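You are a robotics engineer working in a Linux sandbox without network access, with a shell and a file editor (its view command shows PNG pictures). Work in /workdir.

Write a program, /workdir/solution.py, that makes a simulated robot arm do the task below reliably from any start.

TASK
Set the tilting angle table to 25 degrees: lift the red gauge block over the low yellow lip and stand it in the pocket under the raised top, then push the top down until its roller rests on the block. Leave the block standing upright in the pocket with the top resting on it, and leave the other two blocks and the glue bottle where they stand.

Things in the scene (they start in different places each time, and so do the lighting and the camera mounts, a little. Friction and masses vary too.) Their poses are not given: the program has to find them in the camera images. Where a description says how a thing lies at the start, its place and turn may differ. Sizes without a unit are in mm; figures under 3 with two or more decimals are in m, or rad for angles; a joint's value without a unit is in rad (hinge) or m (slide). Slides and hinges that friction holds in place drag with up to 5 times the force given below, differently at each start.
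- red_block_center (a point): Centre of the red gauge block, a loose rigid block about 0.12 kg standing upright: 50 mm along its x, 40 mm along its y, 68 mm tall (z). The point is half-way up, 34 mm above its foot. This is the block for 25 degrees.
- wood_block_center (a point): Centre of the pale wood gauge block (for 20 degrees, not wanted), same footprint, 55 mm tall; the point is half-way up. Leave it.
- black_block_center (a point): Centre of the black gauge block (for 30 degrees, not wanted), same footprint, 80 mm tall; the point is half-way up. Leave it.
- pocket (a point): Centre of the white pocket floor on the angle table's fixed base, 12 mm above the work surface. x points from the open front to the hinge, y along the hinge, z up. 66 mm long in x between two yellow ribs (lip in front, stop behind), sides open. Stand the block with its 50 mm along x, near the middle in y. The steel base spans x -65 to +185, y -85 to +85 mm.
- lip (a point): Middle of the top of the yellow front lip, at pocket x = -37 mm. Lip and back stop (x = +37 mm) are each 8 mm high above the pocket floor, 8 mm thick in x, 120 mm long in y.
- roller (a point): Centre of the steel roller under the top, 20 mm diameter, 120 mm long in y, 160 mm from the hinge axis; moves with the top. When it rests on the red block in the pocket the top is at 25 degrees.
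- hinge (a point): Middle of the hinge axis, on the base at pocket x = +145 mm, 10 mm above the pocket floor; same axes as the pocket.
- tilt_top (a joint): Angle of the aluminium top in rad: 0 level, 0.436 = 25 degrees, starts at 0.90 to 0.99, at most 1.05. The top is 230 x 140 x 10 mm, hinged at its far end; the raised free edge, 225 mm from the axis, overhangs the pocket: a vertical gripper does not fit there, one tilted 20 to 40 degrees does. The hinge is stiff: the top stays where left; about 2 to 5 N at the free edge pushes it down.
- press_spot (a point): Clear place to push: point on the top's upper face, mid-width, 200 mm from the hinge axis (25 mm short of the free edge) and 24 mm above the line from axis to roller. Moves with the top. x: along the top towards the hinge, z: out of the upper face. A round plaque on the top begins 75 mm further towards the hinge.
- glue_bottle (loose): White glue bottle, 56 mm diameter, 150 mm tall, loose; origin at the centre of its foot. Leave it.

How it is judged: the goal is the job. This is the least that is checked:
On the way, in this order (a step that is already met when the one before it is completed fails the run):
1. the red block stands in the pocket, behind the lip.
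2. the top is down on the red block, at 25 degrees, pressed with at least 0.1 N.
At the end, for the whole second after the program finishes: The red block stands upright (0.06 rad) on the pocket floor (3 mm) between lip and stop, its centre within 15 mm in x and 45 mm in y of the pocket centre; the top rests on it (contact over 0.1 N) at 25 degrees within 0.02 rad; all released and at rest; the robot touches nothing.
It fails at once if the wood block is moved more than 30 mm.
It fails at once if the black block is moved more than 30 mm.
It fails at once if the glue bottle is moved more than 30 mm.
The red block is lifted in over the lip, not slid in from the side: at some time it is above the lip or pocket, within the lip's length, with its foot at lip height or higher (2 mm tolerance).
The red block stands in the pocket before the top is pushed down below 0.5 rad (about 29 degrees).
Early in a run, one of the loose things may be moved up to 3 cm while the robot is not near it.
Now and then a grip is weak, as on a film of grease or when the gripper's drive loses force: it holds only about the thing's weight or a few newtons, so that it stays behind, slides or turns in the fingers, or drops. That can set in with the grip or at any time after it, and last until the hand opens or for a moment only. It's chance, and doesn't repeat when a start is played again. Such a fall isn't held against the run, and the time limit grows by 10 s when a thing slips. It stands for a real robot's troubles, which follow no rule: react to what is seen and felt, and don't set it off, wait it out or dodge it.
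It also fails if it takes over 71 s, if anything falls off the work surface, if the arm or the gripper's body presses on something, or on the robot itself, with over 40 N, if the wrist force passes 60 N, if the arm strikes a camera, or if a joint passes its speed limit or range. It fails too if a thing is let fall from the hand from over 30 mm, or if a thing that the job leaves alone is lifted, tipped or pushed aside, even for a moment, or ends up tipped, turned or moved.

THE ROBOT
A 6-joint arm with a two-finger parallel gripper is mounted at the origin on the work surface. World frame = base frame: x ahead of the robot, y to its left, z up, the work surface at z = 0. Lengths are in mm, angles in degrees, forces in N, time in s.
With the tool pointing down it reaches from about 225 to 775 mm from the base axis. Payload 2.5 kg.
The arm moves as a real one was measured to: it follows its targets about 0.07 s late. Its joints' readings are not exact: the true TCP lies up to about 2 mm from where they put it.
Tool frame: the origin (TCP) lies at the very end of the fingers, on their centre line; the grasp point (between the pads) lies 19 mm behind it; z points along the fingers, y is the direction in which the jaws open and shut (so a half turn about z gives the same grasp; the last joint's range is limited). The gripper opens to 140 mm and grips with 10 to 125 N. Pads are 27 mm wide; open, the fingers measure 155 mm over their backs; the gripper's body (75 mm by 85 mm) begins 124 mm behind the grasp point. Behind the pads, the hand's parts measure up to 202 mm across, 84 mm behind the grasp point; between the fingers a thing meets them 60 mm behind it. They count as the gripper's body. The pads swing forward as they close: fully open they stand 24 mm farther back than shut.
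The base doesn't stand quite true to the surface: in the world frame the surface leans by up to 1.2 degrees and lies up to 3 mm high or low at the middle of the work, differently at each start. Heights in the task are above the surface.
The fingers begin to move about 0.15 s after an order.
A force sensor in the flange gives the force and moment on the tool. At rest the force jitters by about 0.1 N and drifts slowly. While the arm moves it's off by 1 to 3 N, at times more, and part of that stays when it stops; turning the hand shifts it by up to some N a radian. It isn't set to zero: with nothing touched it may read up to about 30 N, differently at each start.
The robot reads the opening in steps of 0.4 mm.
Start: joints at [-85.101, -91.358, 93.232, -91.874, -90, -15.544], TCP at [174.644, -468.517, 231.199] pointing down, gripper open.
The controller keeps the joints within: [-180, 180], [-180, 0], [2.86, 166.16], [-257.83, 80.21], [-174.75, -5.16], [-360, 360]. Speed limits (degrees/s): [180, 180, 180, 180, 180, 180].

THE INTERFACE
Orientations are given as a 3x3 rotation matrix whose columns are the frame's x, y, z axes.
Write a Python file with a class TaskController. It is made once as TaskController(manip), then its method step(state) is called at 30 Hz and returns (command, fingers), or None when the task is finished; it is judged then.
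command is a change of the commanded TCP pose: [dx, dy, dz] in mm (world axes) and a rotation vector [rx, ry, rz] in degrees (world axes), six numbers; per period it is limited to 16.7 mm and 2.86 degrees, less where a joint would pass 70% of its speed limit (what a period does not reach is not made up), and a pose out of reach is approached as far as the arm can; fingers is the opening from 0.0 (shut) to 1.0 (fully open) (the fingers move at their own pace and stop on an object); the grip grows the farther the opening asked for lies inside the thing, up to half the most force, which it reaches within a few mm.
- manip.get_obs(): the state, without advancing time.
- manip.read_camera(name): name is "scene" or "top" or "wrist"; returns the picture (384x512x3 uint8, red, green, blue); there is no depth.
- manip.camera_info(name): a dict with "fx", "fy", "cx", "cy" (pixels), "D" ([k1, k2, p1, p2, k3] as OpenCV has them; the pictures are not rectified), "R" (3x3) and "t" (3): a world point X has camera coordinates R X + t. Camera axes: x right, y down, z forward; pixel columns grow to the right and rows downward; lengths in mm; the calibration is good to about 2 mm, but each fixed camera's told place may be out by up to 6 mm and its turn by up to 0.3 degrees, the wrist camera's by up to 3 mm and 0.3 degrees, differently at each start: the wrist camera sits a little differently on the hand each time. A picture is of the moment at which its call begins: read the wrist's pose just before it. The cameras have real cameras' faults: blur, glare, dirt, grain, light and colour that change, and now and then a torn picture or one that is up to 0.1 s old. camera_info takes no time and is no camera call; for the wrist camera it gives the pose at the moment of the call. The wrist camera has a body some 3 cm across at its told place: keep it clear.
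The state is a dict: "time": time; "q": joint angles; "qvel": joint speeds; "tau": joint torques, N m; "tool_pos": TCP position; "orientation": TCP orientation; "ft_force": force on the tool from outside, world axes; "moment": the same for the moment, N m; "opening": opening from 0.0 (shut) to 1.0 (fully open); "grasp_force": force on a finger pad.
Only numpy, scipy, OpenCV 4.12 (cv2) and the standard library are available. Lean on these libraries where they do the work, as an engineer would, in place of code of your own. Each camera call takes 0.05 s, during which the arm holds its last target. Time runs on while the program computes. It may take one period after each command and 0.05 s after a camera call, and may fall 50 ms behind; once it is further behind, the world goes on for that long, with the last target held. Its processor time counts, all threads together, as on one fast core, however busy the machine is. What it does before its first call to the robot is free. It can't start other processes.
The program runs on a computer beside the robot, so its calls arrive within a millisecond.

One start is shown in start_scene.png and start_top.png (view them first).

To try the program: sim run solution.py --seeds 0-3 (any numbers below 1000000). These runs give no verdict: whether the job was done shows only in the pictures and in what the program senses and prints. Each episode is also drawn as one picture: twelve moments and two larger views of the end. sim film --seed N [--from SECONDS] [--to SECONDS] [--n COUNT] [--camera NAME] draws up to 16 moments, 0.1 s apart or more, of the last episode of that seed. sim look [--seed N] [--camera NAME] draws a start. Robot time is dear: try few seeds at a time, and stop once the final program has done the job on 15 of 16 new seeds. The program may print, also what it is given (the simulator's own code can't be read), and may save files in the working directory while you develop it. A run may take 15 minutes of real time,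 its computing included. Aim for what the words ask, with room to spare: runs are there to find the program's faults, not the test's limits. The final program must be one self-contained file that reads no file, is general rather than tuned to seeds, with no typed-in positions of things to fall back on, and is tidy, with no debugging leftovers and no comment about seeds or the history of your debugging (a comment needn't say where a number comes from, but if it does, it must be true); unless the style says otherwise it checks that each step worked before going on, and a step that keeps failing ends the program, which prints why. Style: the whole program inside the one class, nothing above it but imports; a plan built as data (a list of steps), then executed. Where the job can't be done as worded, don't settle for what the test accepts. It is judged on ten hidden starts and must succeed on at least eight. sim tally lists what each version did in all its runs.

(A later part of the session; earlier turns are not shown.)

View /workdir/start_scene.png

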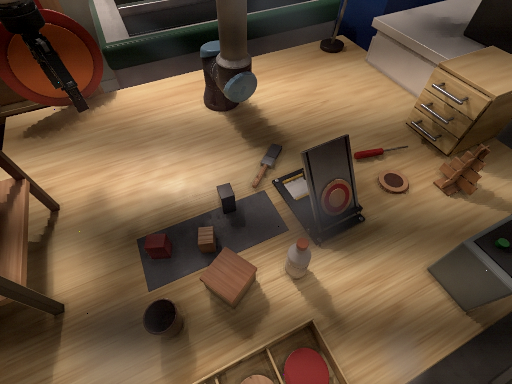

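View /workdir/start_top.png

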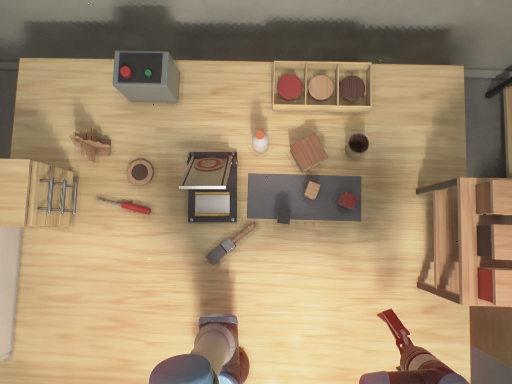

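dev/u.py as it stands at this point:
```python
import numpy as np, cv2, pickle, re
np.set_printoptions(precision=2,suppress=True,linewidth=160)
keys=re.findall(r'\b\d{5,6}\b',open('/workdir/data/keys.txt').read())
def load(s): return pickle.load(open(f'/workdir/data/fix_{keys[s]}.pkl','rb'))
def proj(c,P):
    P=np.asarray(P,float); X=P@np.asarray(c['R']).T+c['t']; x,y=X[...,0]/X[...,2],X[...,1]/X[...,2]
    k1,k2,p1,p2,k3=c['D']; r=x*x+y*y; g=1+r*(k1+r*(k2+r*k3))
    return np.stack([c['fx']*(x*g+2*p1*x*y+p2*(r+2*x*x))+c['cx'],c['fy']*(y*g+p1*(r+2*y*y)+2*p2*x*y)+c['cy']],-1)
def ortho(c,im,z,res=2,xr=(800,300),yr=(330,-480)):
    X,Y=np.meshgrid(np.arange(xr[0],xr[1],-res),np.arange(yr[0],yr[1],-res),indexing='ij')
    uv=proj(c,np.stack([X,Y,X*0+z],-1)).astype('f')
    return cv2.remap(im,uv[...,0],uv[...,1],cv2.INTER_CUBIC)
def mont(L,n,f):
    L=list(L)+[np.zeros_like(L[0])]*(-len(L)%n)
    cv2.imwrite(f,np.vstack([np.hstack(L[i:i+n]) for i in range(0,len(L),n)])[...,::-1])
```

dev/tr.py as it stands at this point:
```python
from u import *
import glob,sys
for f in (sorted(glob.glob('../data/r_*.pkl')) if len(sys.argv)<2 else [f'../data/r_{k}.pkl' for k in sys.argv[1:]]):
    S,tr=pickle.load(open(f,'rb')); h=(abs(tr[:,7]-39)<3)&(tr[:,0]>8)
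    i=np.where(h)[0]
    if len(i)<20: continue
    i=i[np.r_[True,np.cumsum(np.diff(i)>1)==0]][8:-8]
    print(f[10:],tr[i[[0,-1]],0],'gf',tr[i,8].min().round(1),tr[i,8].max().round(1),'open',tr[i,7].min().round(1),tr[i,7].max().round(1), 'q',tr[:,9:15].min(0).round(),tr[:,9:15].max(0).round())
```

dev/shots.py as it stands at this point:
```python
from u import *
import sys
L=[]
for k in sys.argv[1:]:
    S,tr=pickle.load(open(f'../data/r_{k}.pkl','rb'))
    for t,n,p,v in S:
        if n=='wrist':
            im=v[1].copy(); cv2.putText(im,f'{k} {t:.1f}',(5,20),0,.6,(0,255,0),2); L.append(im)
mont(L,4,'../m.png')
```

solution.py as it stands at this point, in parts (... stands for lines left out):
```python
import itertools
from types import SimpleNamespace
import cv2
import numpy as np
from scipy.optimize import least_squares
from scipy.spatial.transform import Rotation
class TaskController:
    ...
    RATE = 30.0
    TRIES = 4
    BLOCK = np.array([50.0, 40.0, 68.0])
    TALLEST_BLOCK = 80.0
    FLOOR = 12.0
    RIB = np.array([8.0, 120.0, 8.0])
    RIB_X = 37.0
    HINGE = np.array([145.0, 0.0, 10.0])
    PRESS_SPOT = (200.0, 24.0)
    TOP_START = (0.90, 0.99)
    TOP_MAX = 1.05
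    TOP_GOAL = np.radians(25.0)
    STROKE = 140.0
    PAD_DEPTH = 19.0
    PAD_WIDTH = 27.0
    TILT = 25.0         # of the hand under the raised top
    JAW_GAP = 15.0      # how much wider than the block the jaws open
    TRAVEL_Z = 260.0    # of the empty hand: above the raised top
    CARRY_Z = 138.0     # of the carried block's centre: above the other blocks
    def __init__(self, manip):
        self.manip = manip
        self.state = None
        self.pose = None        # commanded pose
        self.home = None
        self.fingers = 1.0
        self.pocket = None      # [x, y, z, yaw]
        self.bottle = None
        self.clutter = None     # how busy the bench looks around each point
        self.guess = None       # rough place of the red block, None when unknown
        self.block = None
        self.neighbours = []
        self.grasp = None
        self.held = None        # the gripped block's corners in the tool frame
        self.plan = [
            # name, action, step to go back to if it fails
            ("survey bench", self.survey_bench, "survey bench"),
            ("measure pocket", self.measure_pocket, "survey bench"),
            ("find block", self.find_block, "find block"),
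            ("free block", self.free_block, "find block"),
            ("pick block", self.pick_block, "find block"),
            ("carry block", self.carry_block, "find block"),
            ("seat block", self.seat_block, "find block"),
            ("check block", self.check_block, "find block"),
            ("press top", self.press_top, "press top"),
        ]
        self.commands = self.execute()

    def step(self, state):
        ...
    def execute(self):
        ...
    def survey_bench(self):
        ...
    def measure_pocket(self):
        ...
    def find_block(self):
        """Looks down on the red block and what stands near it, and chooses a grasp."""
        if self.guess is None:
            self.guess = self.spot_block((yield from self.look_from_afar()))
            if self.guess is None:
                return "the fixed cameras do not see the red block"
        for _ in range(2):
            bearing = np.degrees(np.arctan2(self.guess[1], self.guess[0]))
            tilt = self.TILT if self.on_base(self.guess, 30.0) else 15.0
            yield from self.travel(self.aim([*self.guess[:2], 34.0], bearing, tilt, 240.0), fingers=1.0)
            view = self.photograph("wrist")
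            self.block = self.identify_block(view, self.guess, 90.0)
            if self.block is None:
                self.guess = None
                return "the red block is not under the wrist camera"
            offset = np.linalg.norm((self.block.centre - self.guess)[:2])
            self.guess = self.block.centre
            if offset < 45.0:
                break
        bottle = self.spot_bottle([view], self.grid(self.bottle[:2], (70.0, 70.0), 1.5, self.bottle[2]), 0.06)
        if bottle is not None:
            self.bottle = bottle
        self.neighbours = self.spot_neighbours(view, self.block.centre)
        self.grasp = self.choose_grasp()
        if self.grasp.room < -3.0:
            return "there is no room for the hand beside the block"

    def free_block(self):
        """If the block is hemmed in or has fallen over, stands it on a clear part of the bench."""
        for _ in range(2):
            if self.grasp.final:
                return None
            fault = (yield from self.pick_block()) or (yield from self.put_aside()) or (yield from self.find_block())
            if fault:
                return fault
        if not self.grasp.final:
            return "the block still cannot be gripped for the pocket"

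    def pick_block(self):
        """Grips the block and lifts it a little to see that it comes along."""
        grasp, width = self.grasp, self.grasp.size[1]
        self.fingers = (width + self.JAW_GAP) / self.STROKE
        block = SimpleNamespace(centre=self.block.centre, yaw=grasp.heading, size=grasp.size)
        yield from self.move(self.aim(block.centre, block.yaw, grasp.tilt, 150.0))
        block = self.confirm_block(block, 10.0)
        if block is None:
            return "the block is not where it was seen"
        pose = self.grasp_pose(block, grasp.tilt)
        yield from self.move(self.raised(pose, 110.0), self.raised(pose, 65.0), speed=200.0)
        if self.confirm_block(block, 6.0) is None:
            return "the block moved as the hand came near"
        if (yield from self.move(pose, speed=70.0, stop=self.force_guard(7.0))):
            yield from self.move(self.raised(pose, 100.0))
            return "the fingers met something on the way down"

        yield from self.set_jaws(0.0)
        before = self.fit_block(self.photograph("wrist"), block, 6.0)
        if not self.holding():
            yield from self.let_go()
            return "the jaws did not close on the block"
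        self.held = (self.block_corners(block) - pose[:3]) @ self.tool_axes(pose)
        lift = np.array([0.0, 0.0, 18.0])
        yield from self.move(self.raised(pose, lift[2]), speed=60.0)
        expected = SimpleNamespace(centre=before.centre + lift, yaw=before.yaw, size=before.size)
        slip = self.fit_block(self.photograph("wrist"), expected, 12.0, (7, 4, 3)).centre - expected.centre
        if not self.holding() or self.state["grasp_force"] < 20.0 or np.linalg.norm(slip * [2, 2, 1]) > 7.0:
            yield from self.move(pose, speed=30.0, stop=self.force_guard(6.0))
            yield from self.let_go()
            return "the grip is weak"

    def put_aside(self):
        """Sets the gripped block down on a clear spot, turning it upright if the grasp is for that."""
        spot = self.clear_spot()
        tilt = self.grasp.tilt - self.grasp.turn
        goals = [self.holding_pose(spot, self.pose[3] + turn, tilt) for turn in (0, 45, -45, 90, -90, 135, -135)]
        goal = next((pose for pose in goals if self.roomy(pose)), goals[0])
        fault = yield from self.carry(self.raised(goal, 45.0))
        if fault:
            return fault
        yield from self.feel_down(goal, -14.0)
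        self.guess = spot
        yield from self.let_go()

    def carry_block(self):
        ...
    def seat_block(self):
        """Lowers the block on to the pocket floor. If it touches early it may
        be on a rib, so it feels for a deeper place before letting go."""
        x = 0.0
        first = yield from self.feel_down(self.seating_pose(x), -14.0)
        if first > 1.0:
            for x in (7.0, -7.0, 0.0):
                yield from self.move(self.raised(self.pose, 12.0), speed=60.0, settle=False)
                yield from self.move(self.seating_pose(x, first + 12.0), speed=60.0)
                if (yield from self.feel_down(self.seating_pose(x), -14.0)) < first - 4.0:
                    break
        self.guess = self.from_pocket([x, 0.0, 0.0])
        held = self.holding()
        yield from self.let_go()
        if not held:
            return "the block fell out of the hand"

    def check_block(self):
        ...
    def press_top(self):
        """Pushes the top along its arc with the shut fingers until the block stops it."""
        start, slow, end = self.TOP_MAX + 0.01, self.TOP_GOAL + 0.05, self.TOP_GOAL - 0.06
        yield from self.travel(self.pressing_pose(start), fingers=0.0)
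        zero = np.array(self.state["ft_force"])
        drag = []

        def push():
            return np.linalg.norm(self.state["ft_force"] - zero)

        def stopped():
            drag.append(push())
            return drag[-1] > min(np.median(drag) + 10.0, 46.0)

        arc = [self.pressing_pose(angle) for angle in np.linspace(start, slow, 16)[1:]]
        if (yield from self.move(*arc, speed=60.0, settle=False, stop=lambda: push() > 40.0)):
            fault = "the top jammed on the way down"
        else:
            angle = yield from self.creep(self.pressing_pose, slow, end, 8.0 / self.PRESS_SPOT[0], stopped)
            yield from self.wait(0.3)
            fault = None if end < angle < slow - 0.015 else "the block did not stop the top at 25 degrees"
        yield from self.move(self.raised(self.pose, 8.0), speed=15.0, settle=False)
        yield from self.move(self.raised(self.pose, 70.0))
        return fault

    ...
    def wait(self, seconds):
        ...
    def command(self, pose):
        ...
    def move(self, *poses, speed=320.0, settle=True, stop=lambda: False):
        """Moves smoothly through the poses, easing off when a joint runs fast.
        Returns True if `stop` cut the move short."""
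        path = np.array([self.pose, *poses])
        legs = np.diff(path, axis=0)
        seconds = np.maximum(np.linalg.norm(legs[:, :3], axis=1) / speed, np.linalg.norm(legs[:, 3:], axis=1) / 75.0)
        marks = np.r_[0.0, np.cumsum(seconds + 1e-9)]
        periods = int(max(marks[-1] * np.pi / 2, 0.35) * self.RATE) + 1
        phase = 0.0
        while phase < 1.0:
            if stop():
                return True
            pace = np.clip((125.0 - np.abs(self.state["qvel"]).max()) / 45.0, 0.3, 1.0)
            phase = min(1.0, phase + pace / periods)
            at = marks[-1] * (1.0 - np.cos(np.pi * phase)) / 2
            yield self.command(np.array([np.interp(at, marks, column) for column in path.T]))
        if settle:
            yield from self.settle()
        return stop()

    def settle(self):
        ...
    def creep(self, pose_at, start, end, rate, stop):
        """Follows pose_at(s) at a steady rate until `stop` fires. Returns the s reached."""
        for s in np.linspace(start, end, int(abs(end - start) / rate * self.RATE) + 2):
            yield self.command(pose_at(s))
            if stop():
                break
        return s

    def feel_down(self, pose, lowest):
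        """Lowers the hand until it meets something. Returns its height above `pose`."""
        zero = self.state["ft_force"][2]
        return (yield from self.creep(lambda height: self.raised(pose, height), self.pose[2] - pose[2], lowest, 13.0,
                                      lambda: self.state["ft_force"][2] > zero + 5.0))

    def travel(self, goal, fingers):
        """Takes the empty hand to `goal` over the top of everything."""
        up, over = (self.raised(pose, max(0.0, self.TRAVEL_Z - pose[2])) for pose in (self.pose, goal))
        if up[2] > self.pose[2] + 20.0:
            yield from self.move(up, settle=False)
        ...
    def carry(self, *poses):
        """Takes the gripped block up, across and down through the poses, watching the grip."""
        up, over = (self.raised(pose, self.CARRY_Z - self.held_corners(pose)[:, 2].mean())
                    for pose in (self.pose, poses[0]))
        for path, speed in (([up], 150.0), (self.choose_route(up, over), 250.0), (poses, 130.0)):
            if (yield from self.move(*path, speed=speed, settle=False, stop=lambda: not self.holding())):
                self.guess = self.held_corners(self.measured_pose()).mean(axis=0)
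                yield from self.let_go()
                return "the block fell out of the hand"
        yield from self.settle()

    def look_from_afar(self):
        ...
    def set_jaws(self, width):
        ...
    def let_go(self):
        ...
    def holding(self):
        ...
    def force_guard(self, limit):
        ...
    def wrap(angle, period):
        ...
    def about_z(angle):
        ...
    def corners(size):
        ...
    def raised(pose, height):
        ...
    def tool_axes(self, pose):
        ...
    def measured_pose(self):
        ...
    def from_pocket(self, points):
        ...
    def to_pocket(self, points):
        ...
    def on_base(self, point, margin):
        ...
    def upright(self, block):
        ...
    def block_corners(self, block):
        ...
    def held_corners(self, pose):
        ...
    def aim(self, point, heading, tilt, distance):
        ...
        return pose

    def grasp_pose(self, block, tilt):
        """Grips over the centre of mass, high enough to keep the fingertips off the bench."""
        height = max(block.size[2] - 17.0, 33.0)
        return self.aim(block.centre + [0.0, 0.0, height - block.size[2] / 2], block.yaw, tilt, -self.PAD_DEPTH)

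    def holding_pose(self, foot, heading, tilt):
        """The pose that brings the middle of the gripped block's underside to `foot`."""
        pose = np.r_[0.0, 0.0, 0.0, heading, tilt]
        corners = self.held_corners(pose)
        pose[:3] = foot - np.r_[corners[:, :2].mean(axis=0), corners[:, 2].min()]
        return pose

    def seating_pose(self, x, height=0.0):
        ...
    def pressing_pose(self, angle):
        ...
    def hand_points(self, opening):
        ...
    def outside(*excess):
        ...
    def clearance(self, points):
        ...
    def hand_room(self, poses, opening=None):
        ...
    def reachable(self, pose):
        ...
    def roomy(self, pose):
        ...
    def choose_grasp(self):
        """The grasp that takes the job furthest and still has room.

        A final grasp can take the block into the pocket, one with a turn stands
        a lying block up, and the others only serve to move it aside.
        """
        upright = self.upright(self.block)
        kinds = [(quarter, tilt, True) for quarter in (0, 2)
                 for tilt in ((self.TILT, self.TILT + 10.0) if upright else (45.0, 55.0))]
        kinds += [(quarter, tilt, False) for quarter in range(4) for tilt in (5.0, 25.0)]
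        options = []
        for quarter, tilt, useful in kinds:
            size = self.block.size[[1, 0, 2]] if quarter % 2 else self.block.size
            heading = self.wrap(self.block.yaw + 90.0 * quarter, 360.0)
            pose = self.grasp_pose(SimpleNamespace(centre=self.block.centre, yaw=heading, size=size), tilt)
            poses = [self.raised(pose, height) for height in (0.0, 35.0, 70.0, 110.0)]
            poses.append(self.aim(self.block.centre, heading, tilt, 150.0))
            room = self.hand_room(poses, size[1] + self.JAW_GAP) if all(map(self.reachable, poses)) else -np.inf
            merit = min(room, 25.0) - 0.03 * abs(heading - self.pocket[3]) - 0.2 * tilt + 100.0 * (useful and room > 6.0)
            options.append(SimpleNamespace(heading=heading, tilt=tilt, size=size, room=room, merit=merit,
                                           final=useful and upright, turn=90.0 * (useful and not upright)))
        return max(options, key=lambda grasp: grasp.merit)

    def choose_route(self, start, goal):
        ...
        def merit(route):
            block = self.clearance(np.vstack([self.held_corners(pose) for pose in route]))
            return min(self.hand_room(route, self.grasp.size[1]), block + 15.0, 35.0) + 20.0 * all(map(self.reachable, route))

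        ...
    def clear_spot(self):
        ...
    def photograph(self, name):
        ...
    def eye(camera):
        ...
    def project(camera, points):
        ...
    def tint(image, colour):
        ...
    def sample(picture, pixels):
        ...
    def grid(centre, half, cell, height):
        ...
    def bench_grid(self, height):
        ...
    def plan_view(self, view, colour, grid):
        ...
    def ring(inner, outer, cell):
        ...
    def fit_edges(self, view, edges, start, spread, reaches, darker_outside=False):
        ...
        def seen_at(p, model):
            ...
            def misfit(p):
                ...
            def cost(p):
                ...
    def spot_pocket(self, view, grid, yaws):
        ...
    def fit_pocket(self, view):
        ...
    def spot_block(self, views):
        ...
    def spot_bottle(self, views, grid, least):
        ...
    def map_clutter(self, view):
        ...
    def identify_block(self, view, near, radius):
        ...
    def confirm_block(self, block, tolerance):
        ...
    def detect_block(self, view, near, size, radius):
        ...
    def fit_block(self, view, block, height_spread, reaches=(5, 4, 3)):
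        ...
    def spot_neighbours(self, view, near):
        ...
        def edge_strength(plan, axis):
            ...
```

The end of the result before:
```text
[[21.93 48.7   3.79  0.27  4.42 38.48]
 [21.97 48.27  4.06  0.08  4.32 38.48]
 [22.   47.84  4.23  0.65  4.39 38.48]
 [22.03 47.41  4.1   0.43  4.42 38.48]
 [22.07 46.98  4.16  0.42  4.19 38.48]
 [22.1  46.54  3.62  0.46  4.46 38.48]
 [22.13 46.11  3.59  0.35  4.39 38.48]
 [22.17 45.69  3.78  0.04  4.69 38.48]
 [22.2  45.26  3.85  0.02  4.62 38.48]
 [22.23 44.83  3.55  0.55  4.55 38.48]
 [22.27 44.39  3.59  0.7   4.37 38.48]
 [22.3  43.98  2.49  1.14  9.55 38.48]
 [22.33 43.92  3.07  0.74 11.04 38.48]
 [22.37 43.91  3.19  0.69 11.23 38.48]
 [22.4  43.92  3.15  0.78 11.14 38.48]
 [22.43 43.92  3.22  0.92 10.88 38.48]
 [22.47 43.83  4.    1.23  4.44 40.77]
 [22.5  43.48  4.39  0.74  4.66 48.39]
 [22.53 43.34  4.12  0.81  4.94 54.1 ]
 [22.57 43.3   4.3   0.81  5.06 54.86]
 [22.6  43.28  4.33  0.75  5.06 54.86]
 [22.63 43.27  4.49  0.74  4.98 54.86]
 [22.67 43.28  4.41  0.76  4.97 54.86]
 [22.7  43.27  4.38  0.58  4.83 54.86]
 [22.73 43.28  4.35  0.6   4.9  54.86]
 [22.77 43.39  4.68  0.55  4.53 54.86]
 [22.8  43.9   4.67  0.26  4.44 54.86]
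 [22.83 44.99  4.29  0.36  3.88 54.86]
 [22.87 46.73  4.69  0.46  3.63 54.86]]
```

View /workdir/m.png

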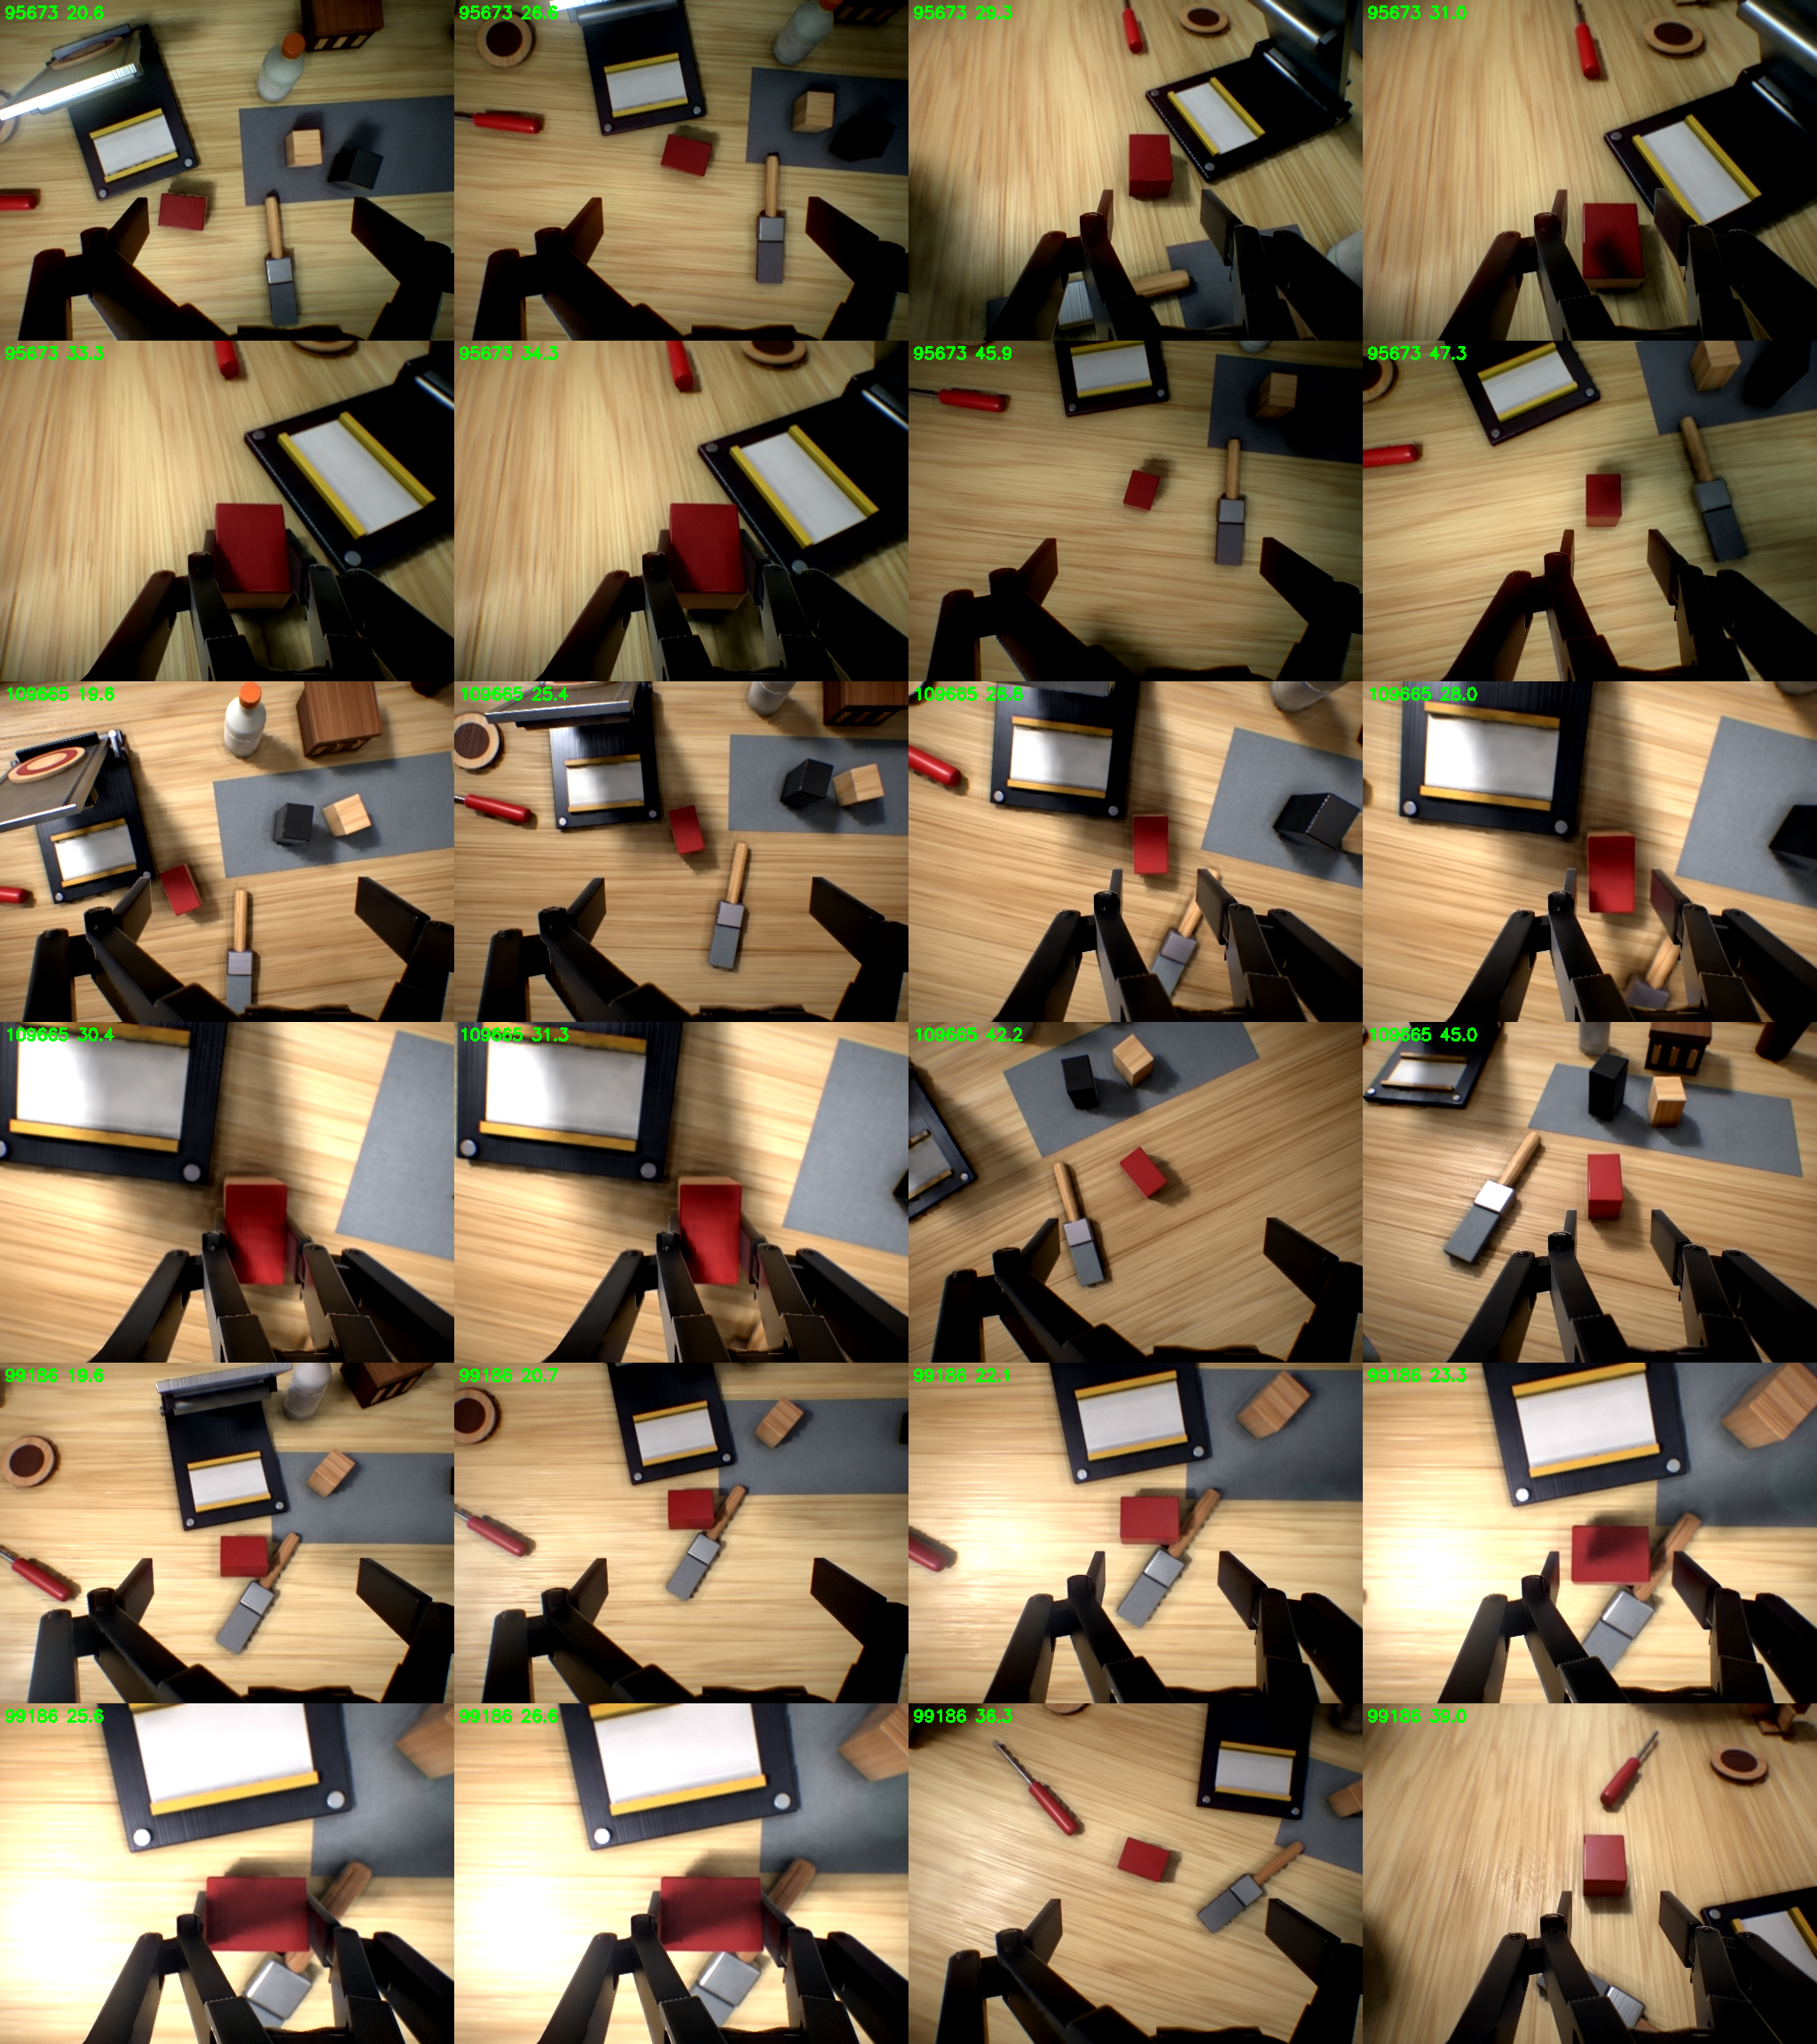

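```bash
cd /workdir; python3 - <<'E'
s=open('solution.py').read()
def rep(a,b):
    global s
    assert s.count(a)==1,(s.count(a),a); s=s.replace(a,b)
rep("""        self.grasp = None
""","""        self.grasp = None
        self.blocked = []       # grasps whose fingers met something
""")
rep("""        for _ in range(2):
            bearing""","""        for _ in range(3):
            bearing""")
rep("self.identify_block(view, self.guess, 90.0)","self.identify_block(view, self.guess, 70.0) or self.identify_block(view, self.guess, 180.0)")
rep("""        yield from self.move(self.aim(block.centre, block.yaw, grasp.tilt, 150.0))
""","""        yield from self.move(self.viewing_pose(self.grasp_pose(block, grasp.tilt)))
""")
rep("""        yield from self.move(self.raised(pose, 110.0), self.raised(pose, 65.0), speed=200.0)
        if self.confirm_block(block, 6.0) is None:
            return "the block moved as the hand came near"
        if (yield from self.move(pose, speed=70.0, stop=self.force_guard(7.0))):
            yield from self.move(self.raised(pose, 100.0))
            return "the fingers met something on the way down"
""","""        yield from self.move(self.raised(pose, 65.0), speed=150.0)
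        if self.confirm_block(block, 6.0) is None:
            yield from self.move(self.viewing_pose(pose), settle=False)
            return "the block moved as the hand came near"
        if (yield from self.move(pose, speed=55.0, stop=self.force_guard(7.0))):
            self.blocked.append(grasp)
            yield from self.move(self.raised(pose, 65.0), self.viewing_pose(pose), speed=150.0)
            return "the fingers met something on the way down"
""")
rep("""        self.held = (self.block_corners""","""        self.blocked = []
        self.held = (self.block_corners""")
rep("speed=60.0)\n        expected","speed=45.0)\n        expected")
rep("self.raised(goal, 45.0))","self.raised(goal, 35.0))")
rep("""        yield from self.feel_down(goal, -14.0)
""","""        yield from self.feel_down(goal)
""")
rep("""        first = yield from self.feel_down(self.seating_pose(x), -14.0)
        if first > 1.0:
""","""        first = yield from self.feel_down(self.seating_pose(x))
        if first > 1.0 and self.holding():
""")
rep("""(yield from self.feel_down(self.seating_pose(x), -14.0)) < first - 4.0:""","""(yield from self.feel_down(self.seating_pose(x))) < first - 4.0 or not self.holding():""")
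rep("""            fault = None if end < angle < slow - 0.015 else "the block did not stop the top at 25 degrees"
""","""            give = 0.01     # of arm and fingers under the push
            fault = None if abs(angle + give - self.TOP_GOAL) < 0.035 else "the top did not stop at 25 degrees"
""")
rep("speed=60.0, settle=False, stop=lambda: push()","speed=50.0, settle=False, stop=lambda: push()")
rep("""        periods = int(max(marks[-1] * np.pi / 2, 0.35) * self.RATE) + 1
        phase = 0.0
        while phase < 1.0:
            if stop():
                return True
            pace = np.clip((125.0 - np.abs(self.state["qvel"]).max()) / 45.0, 0.3, 1.0)
            phase = min(1.0, phase + pace / periods)
            at = marks[-1] * (1.0 - np.cos(np.pi * phase)) / 2
""","""        periods = int(marks[-1] * self.RATE) + 1
        progress = np.cumsum(np.convolve(np.ones(periods), np.hanning(np.clip(periods, 10, 20))))
        tick = 0.0
        while tick < len(progress) - 1:
            if stop():
                return True
            tick += np.clip((120.0 - np.abs(self.state["qvel"]).max()) / 45.0, 0.3, 1.0)
            at = np.interp(tick, np.arange(len(progress)), progress) / progress[-1] * marks[-1]
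""")
rep('''    def feel_down(self, pose, lowest):
        """Lowers the hand until it meets something. Returns its height above `pose`."""
        zero = self.state["ft_force"][2]
        return (yield from self.creep(lambda height: self.raised(pose, height), self.pose[2] - pose[2], lowest, 13.0,
                                      lambda: self.state["ft_force"][2] > zero + 5.0))
''','''    def feel_down(self, pose):
        """Lowers the gripped block until it meets something. Returns the hand's height above `pose`."""
        zero = self.state["ft_force"][2]

        def landed():
            return self.state["ft_force"][2] > zero + 5.0 or not self.holding()

        height = self.pose[2] - pose[2]
        for end, rate in ((10.0, 30.0), (-14.0, 13.0)):
            if height > end and not landed():
                height = yield from self.creep(lambda h: self.raised(pose, h), height, end, rate, landed)
        return height
''')
rep("""        for path, speed in (([up], 150.0), (self.choose_route(up, over), 250.0), (poses, 130.0)):
""","""        if self.on_base(self.block.centre, 0.0):
            up[:3] += self.about_z(self.pocket[3]) @ [-60.0, 0.0, 0.0]      # out from under the top
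        for path, speed in (([up], 130.0), (self.choose_route(up, over), 200.0), (poses, 110.0)):
""")
rep("max(block.size[2] - 17.0, 33.0)","max(block.size[2] - 17.0, 36.0)")
rep('''    def holding_pose(''','''    def viewing_pose(self, grasp_pose):
        """Above and behind a grasp, where the camera sees the block clear of the fingers."""
        return self.aim(self.raised(grasp_pose, 60.0)[:3], *grasp_pose[3:], 70.0)

    def holding_pose(''')
rep("""            poses = [self.raised(pose, height) for height in (0.0, 35.0, 70.0, 110.0)]
            poses.append(self.aim(self.block.centre, heading, tilt, 150.0))
""","""            poses = [self.viewing_pose(pose)] + [self.raised(pose, height) for height in heights]
""")
rep("""        options = []
        for quarter""","""        heights = (0.0, 35.0, 65.0) if self.on_base(self.block.centre, 0.0) else (0.0, 35.0, 70.0, 110.0)
        options = []
        for quarter""")
rep("""            merit = min(room, 25.0) - 0.03 * abs(heading - self.pocket[3]) - 0.2 * tilt + 100.0 * (useful and room > 6.0)
""","""            merit = min(room, 25.0) - 0.03 * abs(heading - self.pocket[3]) - 0.2 * tilt
            if any(abs(self.wrap(heading - tried.heading, 360.0)) < 20.0 for tried in self.blocked):
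                merit -= 50.0
            elif useful and room > 6.0:
                merit += 100.0
""")
rep("""            return min(self.hand_room(route, self.grasp.size[1]), block + 15.0, 35.0) + 20.0 * all(map(self.reachable, route))
""","""            room = min(self.hand_room(route, self.grasp.size[1]), block + 15.0, 35.0)
            return room + 20.0 * all(map(self.reachable, route))
""")
open('solution.py','w').write(s)
E
python3 dev/mk.py 2.3; sim run dev/run.py --seeds 3,9 2>&1 | cut -c1-160 | grep -v -E "confirm|neigh|fit_p" | tail -130;  python3 dev/mk.py 4.8; sim run dev/run.py --seeds 2 2>&1 | cut -c1-160 | tail -60
```

```text
seed 3: ran (64.68 s, 2.63 s of it while the program computed)
  peaks (forces smoothed over 0.04 s; joint_speed as a share of its limit): {'wrist_N': 7.73, 'joint_speed': 0.53}
  printed:
    key 109665
      0.0 s  survey bench: ok
      5.8 s  measure pocket: ok
           identify_block centre=[ 637.8 -325.1   33.5] yaw=108.52 size=[50. 40. 68.] quality=1.65
           choose_grasp heading=-71.48 tilt=25.0 size=[50. 40. 68.] room=39.53 merit=117.65 final=1.0 turn=0.0
      7.7 s  find block: ok
      7.7 s  free block: ok
           slip [-0.2  0.2 -1.2] 0.76
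     14.8 s  pick block: ok
           route room 48
     18.8 s  carry block: the block fell out of the hand
           identify_block centre=[ 650.  -205.1   19.4] yaw=173.12 size=[68. 50. 40.] quality=2.16
           identify_block centre=[ 649.7 -205.4   20.1] yaw=171.3 size=[68. 50. 40.] quality=2.0
           choose_grasp heading=-8.7 tilt=5.0 size=[68. 50. 40.] room=21.5 merit=20.04 final=0.0 turn=0.0
     21.2 s  find block: ok
           slip [-5.  -0.4 -9.1] 0.55
     30.5 s  free block: the grip is weak
           identify_block centre=[ 649.8 -204.3   20.1] yaw=171.36 size=[68. 50. 40.] quality=2.02
           choose_grasp heading=-8.64 tilt=5.0 size=[68. 50. 40.] room=21.21 merit=19.75 final=0.0 turn=0.0
     32.1 s  find block: ok
           slip [-5.2 -0.4 -9.3] 0.6
     41.5 s  free block: the grip is weak
           identify_block centre=[ 649.6 -203.1   19.9] yaw=172.15 size=[68. 50. 40.] quality=2.05
           choose_grasp heading=-7.85 tilt=5.0 size=[68. 50. 40.] room=21.5 merit=20.06 final=0.0 turn=0.0
     43.0 s  find block: ok
           slip [-5.  -0.5 -9.1] 0.59
     52.4 s  free block: the grip is weak
           identify_block centre=[ 649.6 -201.8   20.1] yaw=172.49 size=[68. 50. 40.] quality=2.05
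           choose_grasp heading=-7.51 tilt=5.0 size=[68. 50. 40.] room=22.73 merit=21.3 final=0.0 turn=0.0
     54.0 s  find block: ok
           slip [-5.1 -0.5 -9.4] 0.58
     63.4 s  free block: the grip is weak
    giving up, 'free block' keeps failing: the grip is weak
seed 9: stopped at 71.00 s: out of time (71.0 s, 2.47 s of it while the program computed)
  peaks (forces smoothed over 0.04 s; joint_speed as a share of its limit): {'wrist_N': 23.87, 'joint_speed': 0.49}
  printed:
    key 99186
      0.0 s  survey bench: ok
      5.6 s  measure pocket: ok
           identify_block centre=[ 560.7 -211.4   33.4] yaw=74.52 size=[50. 40. 68.] quality=1.73
           choose_grasp heading=74.52 tilt=25.0 size=[50. 40. 68.] room=32.98 merit=118.12 final=1.0 turn=0.0
      6.8 s  find block: ok
      6.8 s  free block: ok
           slip [-0.1  0.3 -1.3] 0.79
     14.8 s  pick block: ok
           route room 52
     18.8 s  carry block: the block fell out of the hand
           identify_block centre=[492.5  -5.6  47. ] yaw=132.72 size=[50. 40. 68.] quality=1.36
           identify_block centre=[494.8   0.5  19.7] yaw=133.73 size=[68. 50. 40.] quality=2.1
           choose_grasp heading=43.73 tilt=5.0 size=[50. 68. 40.] room=25.05 merit=23.04 final=0.0 turn=0.0
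     21.6 s  find block: ok
           slip [-0.3 -0.2 -1.4] 0.92
           clear_spot [412. 144.   0.]
           route room 64
           creep 10.0
           creep -1.571
           identify_block centre=[411.8 143.6  20.2] yaw=133.65 size=[68. 50. 40.] quality=2.1
           choose_grasp heading=-46.35 tilt=45.0 size=[68. 50. 40.] room=164.17 merit=114.25 final=0.0 turn=90.0
           slip [-0.5  0.2 -0.2] 0.73
           clear_spot [412. 153.   0.]
           route room 122
           creep 10.0
           creep -0.286
           identify_block centre=[412.6 149.2  33.5] yaw=-1.24 size=[50. 40. 68.] quality=1.57
           choose_grasp heading=-1.24 tilt=25.0 size=[50. 40. 68.] room=176.3 merit=119.61 final=1.0 turn=0.0
     58.0 s  free block: ok
           slip [-0.3 -0.1 -0.7] 0.79
     64.7 s  pick block: ok
           route room 68
     69.4 s  carry block: ok
           creep 10.0
seed 3 drawn, picture: /workdir/pics/film_45_3.png
seed 9 drawn, picture: /workdir/pics/film_45_9.png
2 run
seed 2: ran (28.1 s, 2.7 s of it while the program computed)
  peaks (forces smoothed over 0.04 s; joint_speed as a share of its limit): {'wrist_N': 4.64, 'joint_speed': 0.49}
  printed:
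    key 133156
      0.0 s  survey bench: ok
           fit_pocket [567.5 210.9  15.8  -6.2]
      6.0 s  measure pocket: ok
           identify_block centre=[584.9 -33.   33.3] yaw=37.23 size=[50. 40. 68.] quality=1.63
           spot_neighbours []
           choose_grasp heading=37.23 tilt=25.0 size=[50. 40. 68.] room=105.24 merit=118.7 final=1.0 turn=0.0
      7.2 s  find block: ok
      7.2 s  free block: ok
           confirm_block centre=[585.5 -34.8  33.1] yaw=37.05 size=[50. 40. 68.] quality=1.52
           confirm_block centre=[586.1 -34.4  31. ] yaw=36.9 size=[50. 40. 68.] quality=1.64
           slip [-0.   0.1 -1.6] 0.89
     14.4 s  pick block: ok
           route room 69
     19.6 s  carry block: ok
     21.0 s  seat block: the block fell out of the hand
           identify_block centre=[563.6 200.7  48.7] yaw=169.34 size=[50. 40. 68.] quality=1.66
           spot_neighbours ['centre=[555.  153.9  40. ] yaw=82.5 size=[50. 40. 80.]', 'centre=[584.9 301.9  40. ] yaw=90.0 size=[50. 40. 80.]']
           choose_grasp heading=-10.66 tilt=5.0 size=[50. 40. 68.] room=-12.54 merit=-13.67 final=0.0 turn=0.0
     22.6 s  find block: there is no room for the hand beside the block
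           identify_block centre=[563.2 200.6  49.2] yaw=170.68 size=[50. 40. 68.] quality=1.62
           spot_neighbours ['centre=[553.2 154.   40. ] yaw=82.5 size=[50. 40. 80.]', 'centre=[584.4 303.1  40. ] yaw=90.0 size=[50. 40. 80.]']
           choose_grasp heading=-9.32 tilt=5.0 size=[50. 40. 68.] room=-12.53 merit=-13.63 final=0.0 turn=0.0
     23.8 s  find block: there is no room for the hand beside the block
           identify_block centre=[563.2 200.7  49.2] yaw=170.82 size=[50. 40. 68.] quality=1.63
           spot_neighbours ['centre=[554.5 153.9  40. ] yaw=82.5 size=[50. 40. 80.]', 'centre=[584.4 303.1  40. ] yaw=90.0 size=[50. 40. 80.]']
           choose_grasp heading=-9.18 tilt=5.0 size=[50. 40. 68.] room=-12.53 merit=-13.62 final=0.0 turn=0.0
     25.0 s  find block: there is no room for the hand beside the block
           identify_block centre=[563.2 200.7  49.2] yaw=170.84 size=[50. 40. 68.] quality=1.62
           spot_neighbours ['centre=[554.5 153.9  40. ] yaw=82.5 size=[50. 40. 80.]', 'centre=[558.1 248.   40. ] yaw=172.5 size=[50. 40. 80.]']
           choose_grasp heading=-9.16 tilt=5.0 size=[50. 40. 68.] room=-12.53 merit=-13.62 final=0.0 turn=0.0
     26.2 s  find block: there is no room for the hand beside the block
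    giving up, 'find block' keeps failing: there is no room for the hand beside the block
seed 2 drawn, picture: /workdir/pics/film_46_2.png
1 run
```

```bash
cd /workdir/dev; python3 -c "
from u import *
L=[]
for k,t0,n in ((109665,20,5),(99186,19,2),(133156,20,1)):
    S,tr=pickle.load(open(f'../data/r_{k}.pkl','rb'))
    for t,_,p,v in [s for s in S if s[0]>t0 and s[1]=='wrist'][:n]:
        im=v[1].copy(); cv2.putText(im,f'{k} {t:.1f}',(5,20),0,.6,(0,255,0),2); L.append(im)
mont(L,4,'../m.png')
S,tr=pickle.load(open('../data/r_99186.pkl','rb')); 
v=np.linalg.norm(np.diff(tr[:,1:4],axis=0),axis=1)/np.diff(tr[:,0]); w=abs(np.diff(tr[:,9:15],axis=0)).max(1)/np.diff(tr[:,0])
print([round(s[0],1) for s in S])
for i in list(range(0,430,6))+list(range(1000,1600,8)): print('%.1f z%.0f v%.0f w%.0f'%(tr[i,0],tr[i,3],v[i],w[i]),end=' | ')
"
```

View /workdir/m.png

```text
[0.0, 0.0, 4.4, 6.8, 9.7, 11.0, 13.6, 14.8, 20.5, 21.6, 23.6, 24.9, 27.5, 28.8, 38.4, 41.1, 42.4, 45.0, 46.2, 58.0, 59.6, 60.9, 63.5, 64.7]
0.0 z231 v0 w0 | 0.9 z231 v47 w5 | 1.1 z232 v223 w20 | 1.3 z235 v316 w29 | 1.5 z238 v318 w32 | 1.7 z242 v318 w34 | 1.9 z245 v317 w35 | 2.1 z248 v317 w34 | 2.3 z251 v318 w32 | 2.5 z255 v317 w29 | 2.7 z258 v271 w22 | 2.9 z259 v95 w7 | 3.1 z260 v2 w0 | 3.3 z257 v78 w12 | 3.5 z226 v283 w43 | 3.7 z172 v304 w49 | 3.9 z124 v153 w26 | 4.1 z112 v3 w1 | 4.3 z112 v0 w0 | 4.7 z112 v26 w5 | 4.9 z131 v231 w39 | 5.1 z182 v310 w49 | 5.3 z235 v229 w34 | 5.5 z259 v24 w4 | 5.7 z260 v36 w5 | 5.9 z261 v261 w36 | 6.1 z263 v321 w43 | 6.3 z265 v181 w23 | 6.5 z266 v6 w1 | 6.7 z266 v0 w0 | 7.5 z266 v4 w4 | 7.7 z262 v49 w44 | 7.9 z250 v93 w81 | 8.1 z235 v90 w79 | 8.3 z219 v91 w79 | 8.5 z204 v92 w78 | 8.7 z188 v94 w77 | 8.9 z172 v91 w69 | 9.1 z160 v40 w28 | 9.3 z157 v1 w2 | 9.5 z157 v0 w0 | 9.9 z157 v3 w1 | 10.1 z151 v92 w14 | 10.3 z129 v144 w21 | 10.5 z105 v92 w13 | 10.7 z97 v2 w1 | 10.9 z97 v0 w0 | 11.2 z97 v2 w0 | 11.4 z95 v27 w4 | 11.6 z87 v52 w7 | 11.8 z76 v54 w7 | 12.0 z66 v54 w7 | 12.2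 z55 v54 w7 | 12.4 z44 v52 w7 | 12.6 z35 v27 w4 | 12.8 z32 v2 w0 | 13.0 z32 v0 w0 | 13.2 z32 v0 w0 | 13.4 z33 v0 w0 | 13.8 z33 v1 w0 | 14.0 z34 v30 w4 | 14.2 z42 v42 w6 | 14.4 z49 v18 w2 | 14.6 z50 v1 w0 | 14.8 z50 v0 w0 | 15.1 z51 v18 w3 | 15.3 z60 v88 w12 | 15.5 z82 v125 w17 | 15.7 z107 v123 w17 | 15.9 z128 v75 w10 | 16.1 z137 v10 w2 | 16.3 z138 v4 w1 | 37.0 z158 v291 w45 | 37.3 z237 v224 w33 | 37.6 z260 v7 w2 | 37.8 z262 v150 w49 | 38.1 z266 v35 w13 | 38.4 z266 v1 w0 | 39.2 z265 v21 w13 | 39.5 z248 v129 w84 | 39.8 z218 v112 w87 | 40.0 z191 v109 w88 | 40.3 z164 v107 w86 | 40.5 z140 v73 w60 | 40.8 z132 v1 w2 | 41.1 z132 v0 w0 | 41.5 z129 v73 w20 | 41.8 z107 v147 w39 | 42.0 z87 v32 w9 | 42.3 z85 v0 w0 | 42.7 z85 v5 w1 | 43.0 z80 v42 w9 | 43.2 z66 v54 w11 | 43.5 z52 v54 w12 | 43.8 z37 v54 w12 | 44.0 z24 v33 w7 | 44.3 z20 v1 w0 | 44.6 z20 v0 w0 | 44.9 z20 v6 w0 | 45.3 z21 v2 w1 | 45.5 z26 v41 w9 | 45.8 z36 v24 w5 | 46.1 z38 v0 w0 | 46.5 z38 v2 w1 | 46.8 z45 v77 w17 | 47.0 z75 v128 w26 | 47.3 z109 v125 w25 | 47.5 z135 v51 w10 | 47.8 z140 v1 w0 | 48.1 z140 v9 w30 | 48.4 z138 v16 w63 | 48.6 z135 v18 w64 | 48.9 z131 v18 w61 | 49.1 z128 v19 w56 | 49.4 z125 v12 w34 | 49.7 z124 v2 w2 | 50.0 z124 v18 w3 | 50.2 z109 v99 w17 | 50.5 z81 v106 w19 | 50.8 z59 v36 w7 | 51.0 z55 v0 w0 | 51.3 z55 v11 w2 | 51.5 z49 v29 w5 | 51.8 z41 v29 w6 | 52.1 z33 v29 w6 | 52.4 z29 v13 w2 | 52.6 z25 v13 w2 | 52.9 z22 v13 w2 | 53.1 z21 v6 w1 | 53.4 z20 v2 w1 | 53.7 z29 v132 w28 | 54.0 z62 v194 w37 | 54.2 z92 v85 w15 | 54.5 z98 v5 w1 | 54.8 z119 v227 w38 | 55.0 z195 v300 w46 | 55.3 z254 v76 w11 | 55.5 z260 v3 w2 | 55.8 z260 v33 w28 | 56.1 z261 v48 w37 | 56.4 z262 v48 w33 | 56.6 z263 v48 w35 | 56.9 z264 v48 w49 | 57.1 z265 v47 w67 | 57.4 z266 v28 w52 | 57.7 z266 v1 w2 | 58.0 z266 v0 w0 |
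```

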